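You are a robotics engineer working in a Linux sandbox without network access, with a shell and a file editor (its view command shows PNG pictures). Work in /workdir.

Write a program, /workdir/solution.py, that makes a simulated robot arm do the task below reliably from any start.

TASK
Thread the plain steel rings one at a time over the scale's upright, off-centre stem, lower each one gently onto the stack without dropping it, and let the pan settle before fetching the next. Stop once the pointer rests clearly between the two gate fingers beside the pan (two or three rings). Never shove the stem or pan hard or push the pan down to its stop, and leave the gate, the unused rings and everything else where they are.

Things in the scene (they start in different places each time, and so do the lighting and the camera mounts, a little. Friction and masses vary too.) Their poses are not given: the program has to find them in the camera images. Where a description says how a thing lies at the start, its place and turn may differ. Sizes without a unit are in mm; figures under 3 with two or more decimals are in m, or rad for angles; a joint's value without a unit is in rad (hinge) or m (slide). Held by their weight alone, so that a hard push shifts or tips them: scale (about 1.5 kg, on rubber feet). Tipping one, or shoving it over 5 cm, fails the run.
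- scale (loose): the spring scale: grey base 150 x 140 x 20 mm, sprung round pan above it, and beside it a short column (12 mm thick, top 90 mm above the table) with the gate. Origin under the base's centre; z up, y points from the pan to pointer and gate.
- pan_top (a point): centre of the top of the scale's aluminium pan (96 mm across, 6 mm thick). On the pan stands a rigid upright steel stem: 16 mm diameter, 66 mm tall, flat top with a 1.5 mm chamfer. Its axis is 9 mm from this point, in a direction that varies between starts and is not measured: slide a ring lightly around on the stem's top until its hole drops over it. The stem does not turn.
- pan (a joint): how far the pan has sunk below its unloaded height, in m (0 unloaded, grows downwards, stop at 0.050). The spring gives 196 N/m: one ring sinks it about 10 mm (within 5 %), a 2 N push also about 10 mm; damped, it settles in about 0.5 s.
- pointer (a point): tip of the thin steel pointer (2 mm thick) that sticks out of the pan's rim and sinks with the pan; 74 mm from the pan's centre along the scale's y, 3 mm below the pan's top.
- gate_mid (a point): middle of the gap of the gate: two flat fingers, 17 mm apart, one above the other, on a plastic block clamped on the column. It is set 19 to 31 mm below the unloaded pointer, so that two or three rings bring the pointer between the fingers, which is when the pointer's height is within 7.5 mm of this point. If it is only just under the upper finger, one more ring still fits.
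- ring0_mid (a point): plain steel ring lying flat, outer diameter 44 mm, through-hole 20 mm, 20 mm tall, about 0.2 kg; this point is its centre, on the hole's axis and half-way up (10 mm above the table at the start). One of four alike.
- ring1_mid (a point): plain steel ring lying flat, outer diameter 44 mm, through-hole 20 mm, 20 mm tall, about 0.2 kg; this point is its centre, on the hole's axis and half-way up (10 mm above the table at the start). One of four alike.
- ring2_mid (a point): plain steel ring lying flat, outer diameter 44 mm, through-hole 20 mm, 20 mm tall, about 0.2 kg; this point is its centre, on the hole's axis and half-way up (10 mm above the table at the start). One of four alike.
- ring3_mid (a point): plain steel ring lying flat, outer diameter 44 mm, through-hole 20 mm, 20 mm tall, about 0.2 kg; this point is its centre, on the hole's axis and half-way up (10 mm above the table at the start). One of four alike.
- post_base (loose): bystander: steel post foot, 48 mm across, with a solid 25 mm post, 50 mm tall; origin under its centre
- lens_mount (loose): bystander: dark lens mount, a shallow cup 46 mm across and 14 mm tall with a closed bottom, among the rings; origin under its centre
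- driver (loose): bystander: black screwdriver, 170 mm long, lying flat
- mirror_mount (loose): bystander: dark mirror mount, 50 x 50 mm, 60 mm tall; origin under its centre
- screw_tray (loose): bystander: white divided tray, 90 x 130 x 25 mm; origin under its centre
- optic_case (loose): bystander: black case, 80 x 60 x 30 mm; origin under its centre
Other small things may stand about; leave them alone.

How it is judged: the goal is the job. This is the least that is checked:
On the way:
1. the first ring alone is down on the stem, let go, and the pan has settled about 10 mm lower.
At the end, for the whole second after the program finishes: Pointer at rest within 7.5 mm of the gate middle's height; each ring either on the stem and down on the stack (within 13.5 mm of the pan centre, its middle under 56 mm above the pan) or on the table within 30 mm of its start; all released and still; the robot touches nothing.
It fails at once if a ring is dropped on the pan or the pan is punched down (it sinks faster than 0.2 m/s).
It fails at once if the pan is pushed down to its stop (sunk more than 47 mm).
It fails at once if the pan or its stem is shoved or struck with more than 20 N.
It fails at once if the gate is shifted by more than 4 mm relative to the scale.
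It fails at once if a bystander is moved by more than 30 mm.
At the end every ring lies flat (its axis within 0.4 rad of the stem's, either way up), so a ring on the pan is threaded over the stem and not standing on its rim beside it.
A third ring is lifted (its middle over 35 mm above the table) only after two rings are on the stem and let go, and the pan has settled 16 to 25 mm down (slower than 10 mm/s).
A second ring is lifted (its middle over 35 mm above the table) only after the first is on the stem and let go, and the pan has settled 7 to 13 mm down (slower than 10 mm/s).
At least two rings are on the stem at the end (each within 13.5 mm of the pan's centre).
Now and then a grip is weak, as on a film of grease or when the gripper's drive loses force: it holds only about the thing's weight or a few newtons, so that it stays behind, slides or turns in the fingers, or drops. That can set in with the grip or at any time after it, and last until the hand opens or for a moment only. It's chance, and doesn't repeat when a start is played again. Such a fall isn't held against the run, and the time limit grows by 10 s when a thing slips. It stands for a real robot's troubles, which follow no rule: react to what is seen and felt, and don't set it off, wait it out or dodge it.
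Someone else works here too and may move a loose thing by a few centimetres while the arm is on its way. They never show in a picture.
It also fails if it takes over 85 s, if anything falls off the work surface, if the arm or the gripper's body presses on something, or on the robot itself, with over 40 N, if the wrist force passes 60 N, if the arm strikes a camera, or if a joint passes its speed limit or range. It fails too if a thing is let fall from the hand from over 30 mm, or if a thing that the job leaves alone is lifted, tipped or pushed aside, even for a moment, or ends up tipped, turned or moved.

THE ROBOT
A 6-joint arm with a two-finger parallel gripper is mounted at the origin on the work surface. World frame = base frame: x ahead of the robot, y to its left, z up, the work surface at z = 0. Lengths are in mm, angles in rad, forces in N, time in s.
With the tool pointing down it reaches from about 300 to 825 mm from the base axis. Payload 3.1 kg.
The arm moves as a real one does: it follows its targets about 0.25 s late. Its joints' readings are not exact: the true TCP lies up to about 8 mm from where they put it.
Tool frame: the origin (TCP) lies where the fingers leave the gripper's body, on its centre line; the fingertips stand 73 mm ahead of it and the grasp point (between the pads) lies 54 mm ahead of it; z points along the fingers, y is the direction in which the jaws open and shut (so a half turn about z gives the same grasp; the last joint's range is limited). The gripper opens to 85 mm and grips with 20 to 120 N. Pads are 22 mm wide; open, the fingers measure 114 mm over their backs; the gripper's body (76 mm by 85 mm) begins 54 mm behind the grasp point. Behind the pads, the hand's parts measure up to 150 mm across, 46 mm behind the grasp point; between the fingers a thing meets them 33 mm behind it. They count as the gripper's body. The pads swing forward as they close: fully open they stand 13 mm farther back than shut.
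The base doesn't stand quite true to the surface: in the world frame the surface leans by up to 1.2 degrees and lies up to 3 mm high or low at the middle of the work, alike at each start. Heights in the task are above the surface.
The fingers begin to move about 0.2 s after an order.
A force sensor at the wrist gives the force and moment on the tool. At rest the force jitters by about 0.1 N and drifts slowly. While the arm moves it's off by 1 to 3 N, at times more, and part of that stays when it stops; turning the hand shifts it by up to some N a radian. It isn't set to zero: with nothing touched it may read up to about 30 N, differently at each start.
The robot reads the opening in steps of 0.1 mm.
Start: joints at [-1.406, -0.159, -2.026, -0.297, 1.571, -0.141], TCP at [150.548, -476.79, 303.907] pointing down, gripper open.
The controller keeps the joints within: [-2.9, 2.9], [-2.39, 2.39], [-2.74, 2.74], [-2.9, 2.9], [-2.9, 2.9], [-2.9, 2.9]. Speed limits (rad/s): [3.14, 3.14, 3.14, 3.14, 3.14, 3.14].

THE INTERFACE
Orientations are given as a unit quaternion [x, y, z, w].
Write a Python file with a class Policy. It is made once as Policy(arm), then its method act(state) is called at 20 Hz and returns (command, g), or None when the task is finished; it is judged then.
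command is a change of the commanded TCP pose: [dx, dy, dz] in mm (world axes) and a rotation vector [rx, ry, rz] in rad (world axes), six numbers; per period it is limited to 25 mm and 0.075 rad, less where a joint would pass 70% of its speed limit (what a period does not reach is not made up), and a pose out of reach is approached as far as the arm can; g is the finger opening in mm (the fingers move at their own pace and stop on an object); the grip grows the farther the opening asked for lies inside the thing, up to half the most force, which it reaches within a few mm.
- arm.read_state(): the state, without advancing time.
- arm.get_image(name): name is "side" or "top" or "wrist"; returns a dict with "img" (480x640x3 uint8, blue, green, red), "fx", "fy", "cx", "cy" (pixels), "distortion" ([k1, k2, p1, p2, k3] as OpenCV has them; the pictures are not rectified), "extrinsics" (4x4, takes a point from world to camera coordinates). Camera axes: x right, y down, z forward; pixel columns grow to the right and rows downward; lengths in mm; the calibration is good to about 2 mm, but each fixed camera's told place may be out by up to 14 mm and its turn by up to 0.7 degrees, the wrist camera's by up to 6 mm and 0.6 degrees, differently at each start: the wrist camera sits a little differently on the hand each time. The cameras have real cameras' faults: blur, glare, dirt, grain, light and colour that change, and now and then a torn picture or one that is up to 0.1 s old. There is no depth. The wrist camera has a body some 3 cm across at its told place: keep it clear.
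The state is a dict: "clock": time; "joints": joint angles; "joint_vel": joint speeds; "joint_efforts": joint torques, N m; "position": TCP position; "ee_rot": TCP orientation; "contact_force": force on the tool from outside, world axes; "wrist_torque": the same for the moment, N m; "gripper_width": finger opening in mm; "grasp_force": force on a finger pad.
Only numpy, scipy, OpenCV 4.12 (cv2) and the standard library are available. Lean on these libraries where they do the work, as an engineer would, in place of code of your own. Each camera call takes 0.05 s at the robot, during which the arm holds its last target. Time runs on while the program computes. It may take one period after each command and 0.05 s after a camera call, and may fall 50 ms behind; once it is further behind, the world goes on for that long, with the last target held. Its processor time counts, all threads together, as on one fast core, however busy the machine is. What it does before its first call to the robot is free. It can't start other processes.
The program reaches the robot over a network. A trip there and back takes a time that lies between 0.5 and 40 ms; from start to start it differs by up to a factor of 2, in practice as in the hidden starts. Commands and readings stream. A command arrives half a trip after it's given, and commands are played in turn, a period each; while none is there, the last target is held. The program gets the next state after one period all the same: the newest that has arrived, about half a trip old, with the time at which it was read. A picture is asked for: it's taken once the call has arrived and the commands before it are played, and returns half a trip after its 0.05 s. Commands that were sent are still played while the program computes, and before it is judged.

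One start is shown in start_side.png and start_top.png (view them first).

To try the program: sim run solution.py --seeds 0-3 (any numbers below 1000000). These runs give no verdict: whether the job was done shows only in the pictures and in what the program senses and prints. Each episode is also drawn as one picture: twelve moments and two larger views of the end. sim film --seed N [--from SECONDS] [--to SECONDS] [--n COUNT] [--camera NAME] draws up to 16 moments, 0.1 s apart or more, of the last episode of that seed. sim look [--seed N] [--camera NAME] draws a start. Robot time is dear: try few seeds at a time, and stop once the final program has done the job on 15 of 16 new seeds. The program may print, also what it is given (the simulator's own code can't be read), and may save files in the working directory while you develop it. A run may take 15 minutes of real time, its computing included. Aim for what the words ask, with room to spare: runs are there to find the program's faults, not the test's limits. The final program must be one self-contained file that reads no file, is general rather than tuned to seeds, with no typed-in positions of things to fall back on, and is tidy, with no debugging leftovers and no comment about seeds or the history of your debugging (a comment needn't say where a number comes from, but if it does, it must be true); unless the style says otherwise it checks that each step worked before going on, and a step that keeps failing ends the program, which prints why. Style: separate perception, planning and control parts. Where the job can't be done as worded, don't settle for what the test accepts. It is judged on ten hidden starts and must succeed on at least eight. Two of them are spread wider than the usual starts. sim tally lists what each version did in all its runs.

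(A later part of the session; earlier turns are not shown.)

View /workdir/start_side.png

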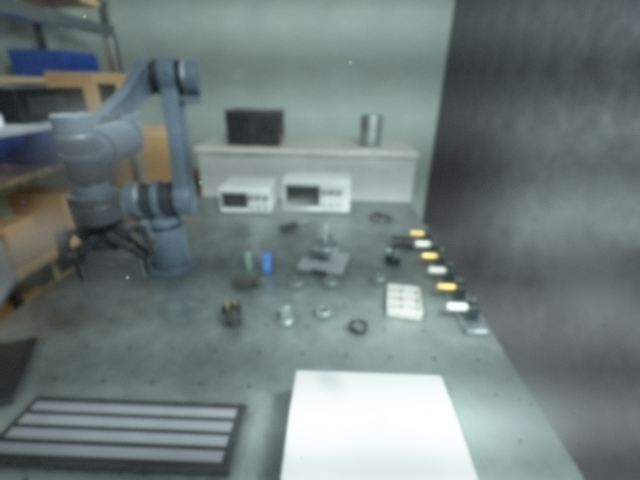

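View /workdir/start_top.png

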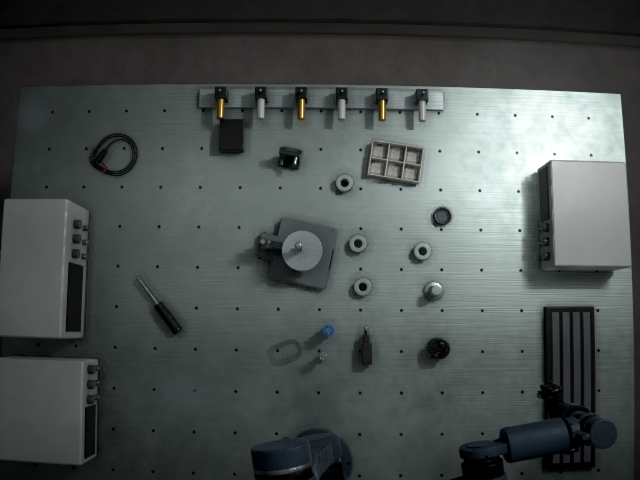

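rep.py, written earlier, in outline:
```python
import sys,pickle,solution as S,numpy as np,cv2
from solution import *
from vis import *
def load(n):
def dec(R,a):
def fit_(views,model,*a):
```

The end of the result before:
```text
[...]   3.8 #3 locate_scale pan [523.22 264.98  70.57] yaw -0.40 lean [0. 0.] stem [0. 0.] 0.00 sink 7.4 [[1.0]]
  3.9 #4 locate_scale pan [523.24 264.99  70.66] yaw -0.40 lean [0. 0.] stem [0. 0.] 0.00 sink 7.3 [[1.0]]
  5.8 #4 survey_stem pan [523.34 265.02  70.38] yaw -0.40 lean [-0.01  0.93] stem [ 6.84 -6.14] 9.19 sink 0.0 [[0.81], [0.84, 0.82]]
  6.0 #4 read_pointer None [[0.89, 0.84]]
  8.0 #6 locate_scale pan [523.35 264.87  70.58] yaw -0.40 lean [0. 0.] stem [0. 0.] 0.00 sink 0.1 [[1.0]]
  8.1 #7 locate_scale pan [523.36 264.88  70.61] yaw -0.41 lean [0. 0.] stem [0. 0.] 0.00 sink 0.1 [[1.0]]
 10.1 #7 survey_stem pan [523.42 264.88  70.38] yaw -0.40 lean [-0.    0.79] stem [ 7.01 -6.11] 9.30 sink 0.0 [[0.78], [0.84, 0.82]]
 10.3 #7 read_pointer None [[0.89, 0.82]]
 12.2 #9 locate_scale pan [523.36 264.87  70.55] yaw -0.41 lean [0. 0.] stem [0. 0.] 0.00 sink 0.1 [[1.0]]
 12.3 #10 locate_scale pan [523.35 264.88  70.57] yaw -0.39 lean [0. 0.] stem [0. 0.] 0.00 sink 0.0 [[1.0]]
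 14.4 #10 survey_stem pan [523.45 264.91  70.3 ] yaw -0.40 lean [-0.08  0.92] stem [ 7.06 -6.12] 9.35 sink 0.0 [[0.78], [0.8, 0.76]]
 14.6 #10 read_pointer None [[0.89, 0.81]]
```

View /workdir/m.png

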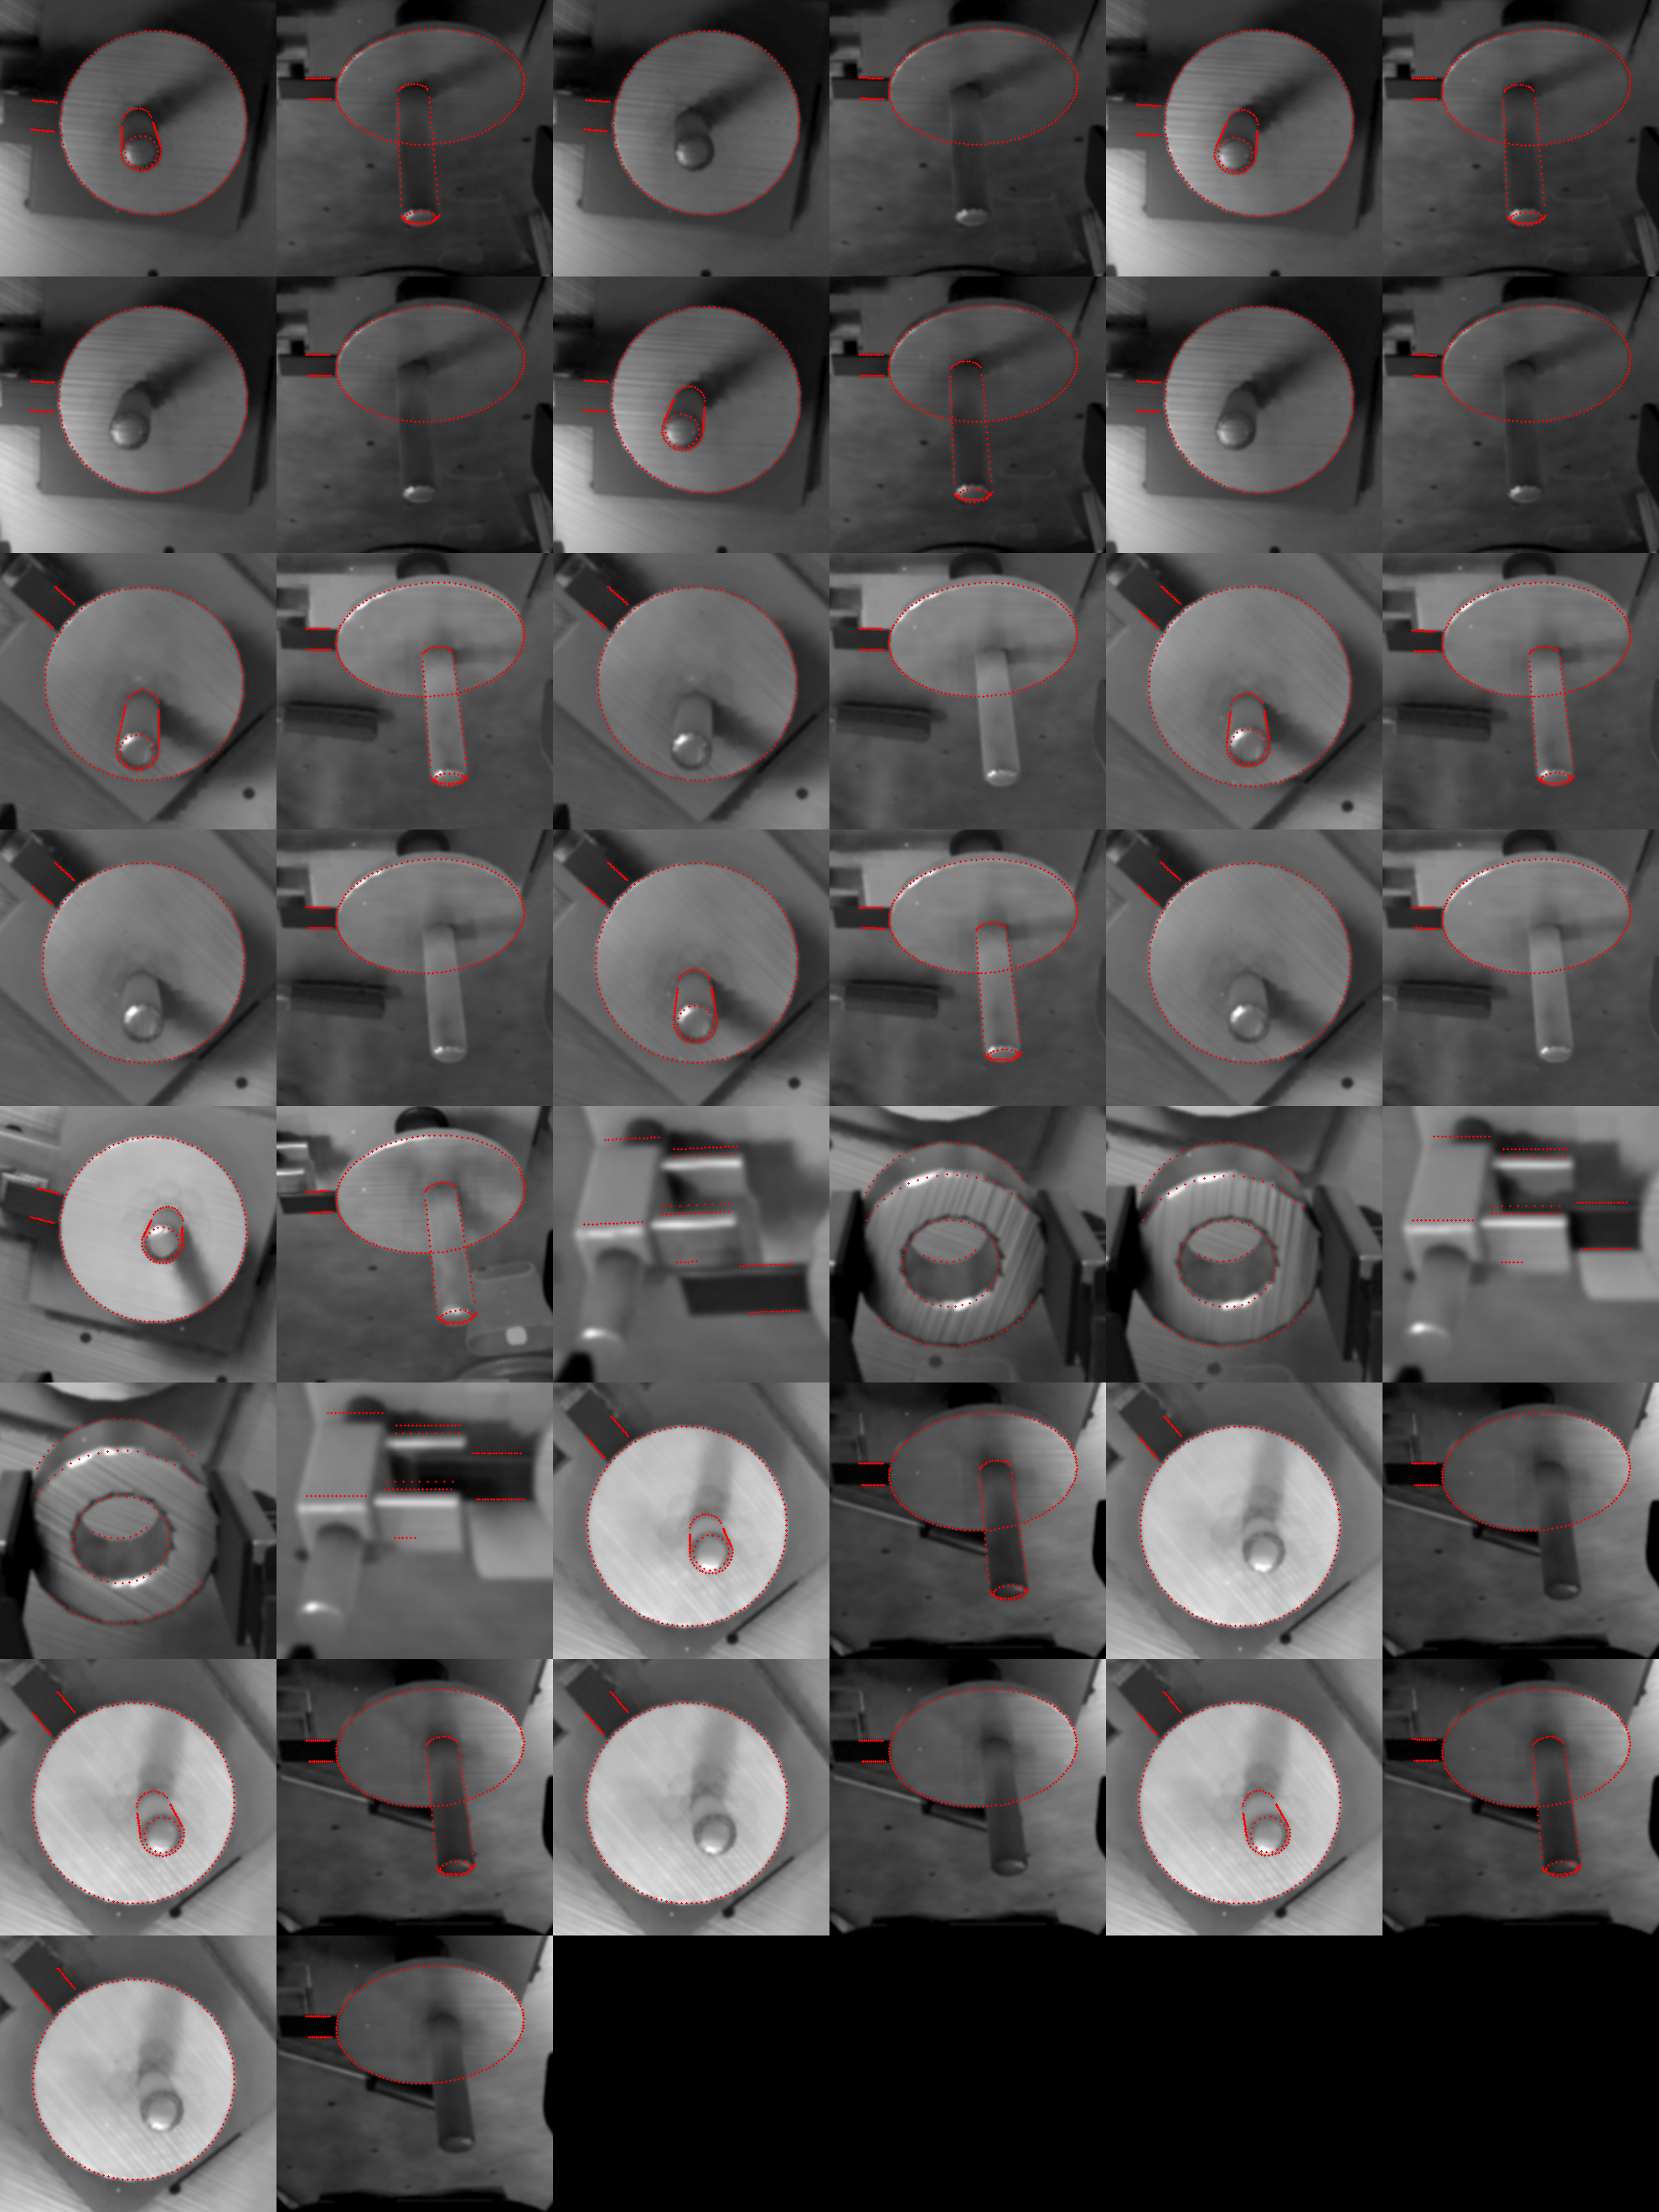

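```bash
cd /workdir; cat > g.py <<'E'
from rep import *
ims=[]
for nm in sys.argv[1].split(','):
    R=load(nm);last=None
    for t,n,a,r in R['calls']:
        if n!='read_pointer':continue
        ab,sd,sc=dec(R,a)
        if sc.rings==last: continue
        last=sc.rings
        for v,ax in((ab,2),(sd,0)):
            if ax==2: A,B=np.meshgrid(np.arange(40,120,.16),np.arange(-40,40,.16));P=np.stack([B,A,A*0-3],-1)
            else: A,B=np.meshgrid(np.arange(40,120,.16),np.arange(25,-55,-.16));P=np.stack([A*0+9,A,B+sc.sink],-1)
            im=cv2.remap(R['shots'][v.id][0]['img'],v.project(sc.pose.to_world(P.reshape(-1,3))).reshape(*A.shape,2).astype('f4'),None,cv2.INTER_CUBIC)
            im=(255*(im/im.max())**.7).astype('u1');im[np.arange(0,500,62.5).astype(int),::6]=(0,0,255);im[::6,np.arange(0,500,62.5).astype(int)]=(0,0,255);ims.append(im)
grid(ims,4)
E
python3 g.py r16871,r00322,r89950,r77379,r14169
```

View /workdir/m.png

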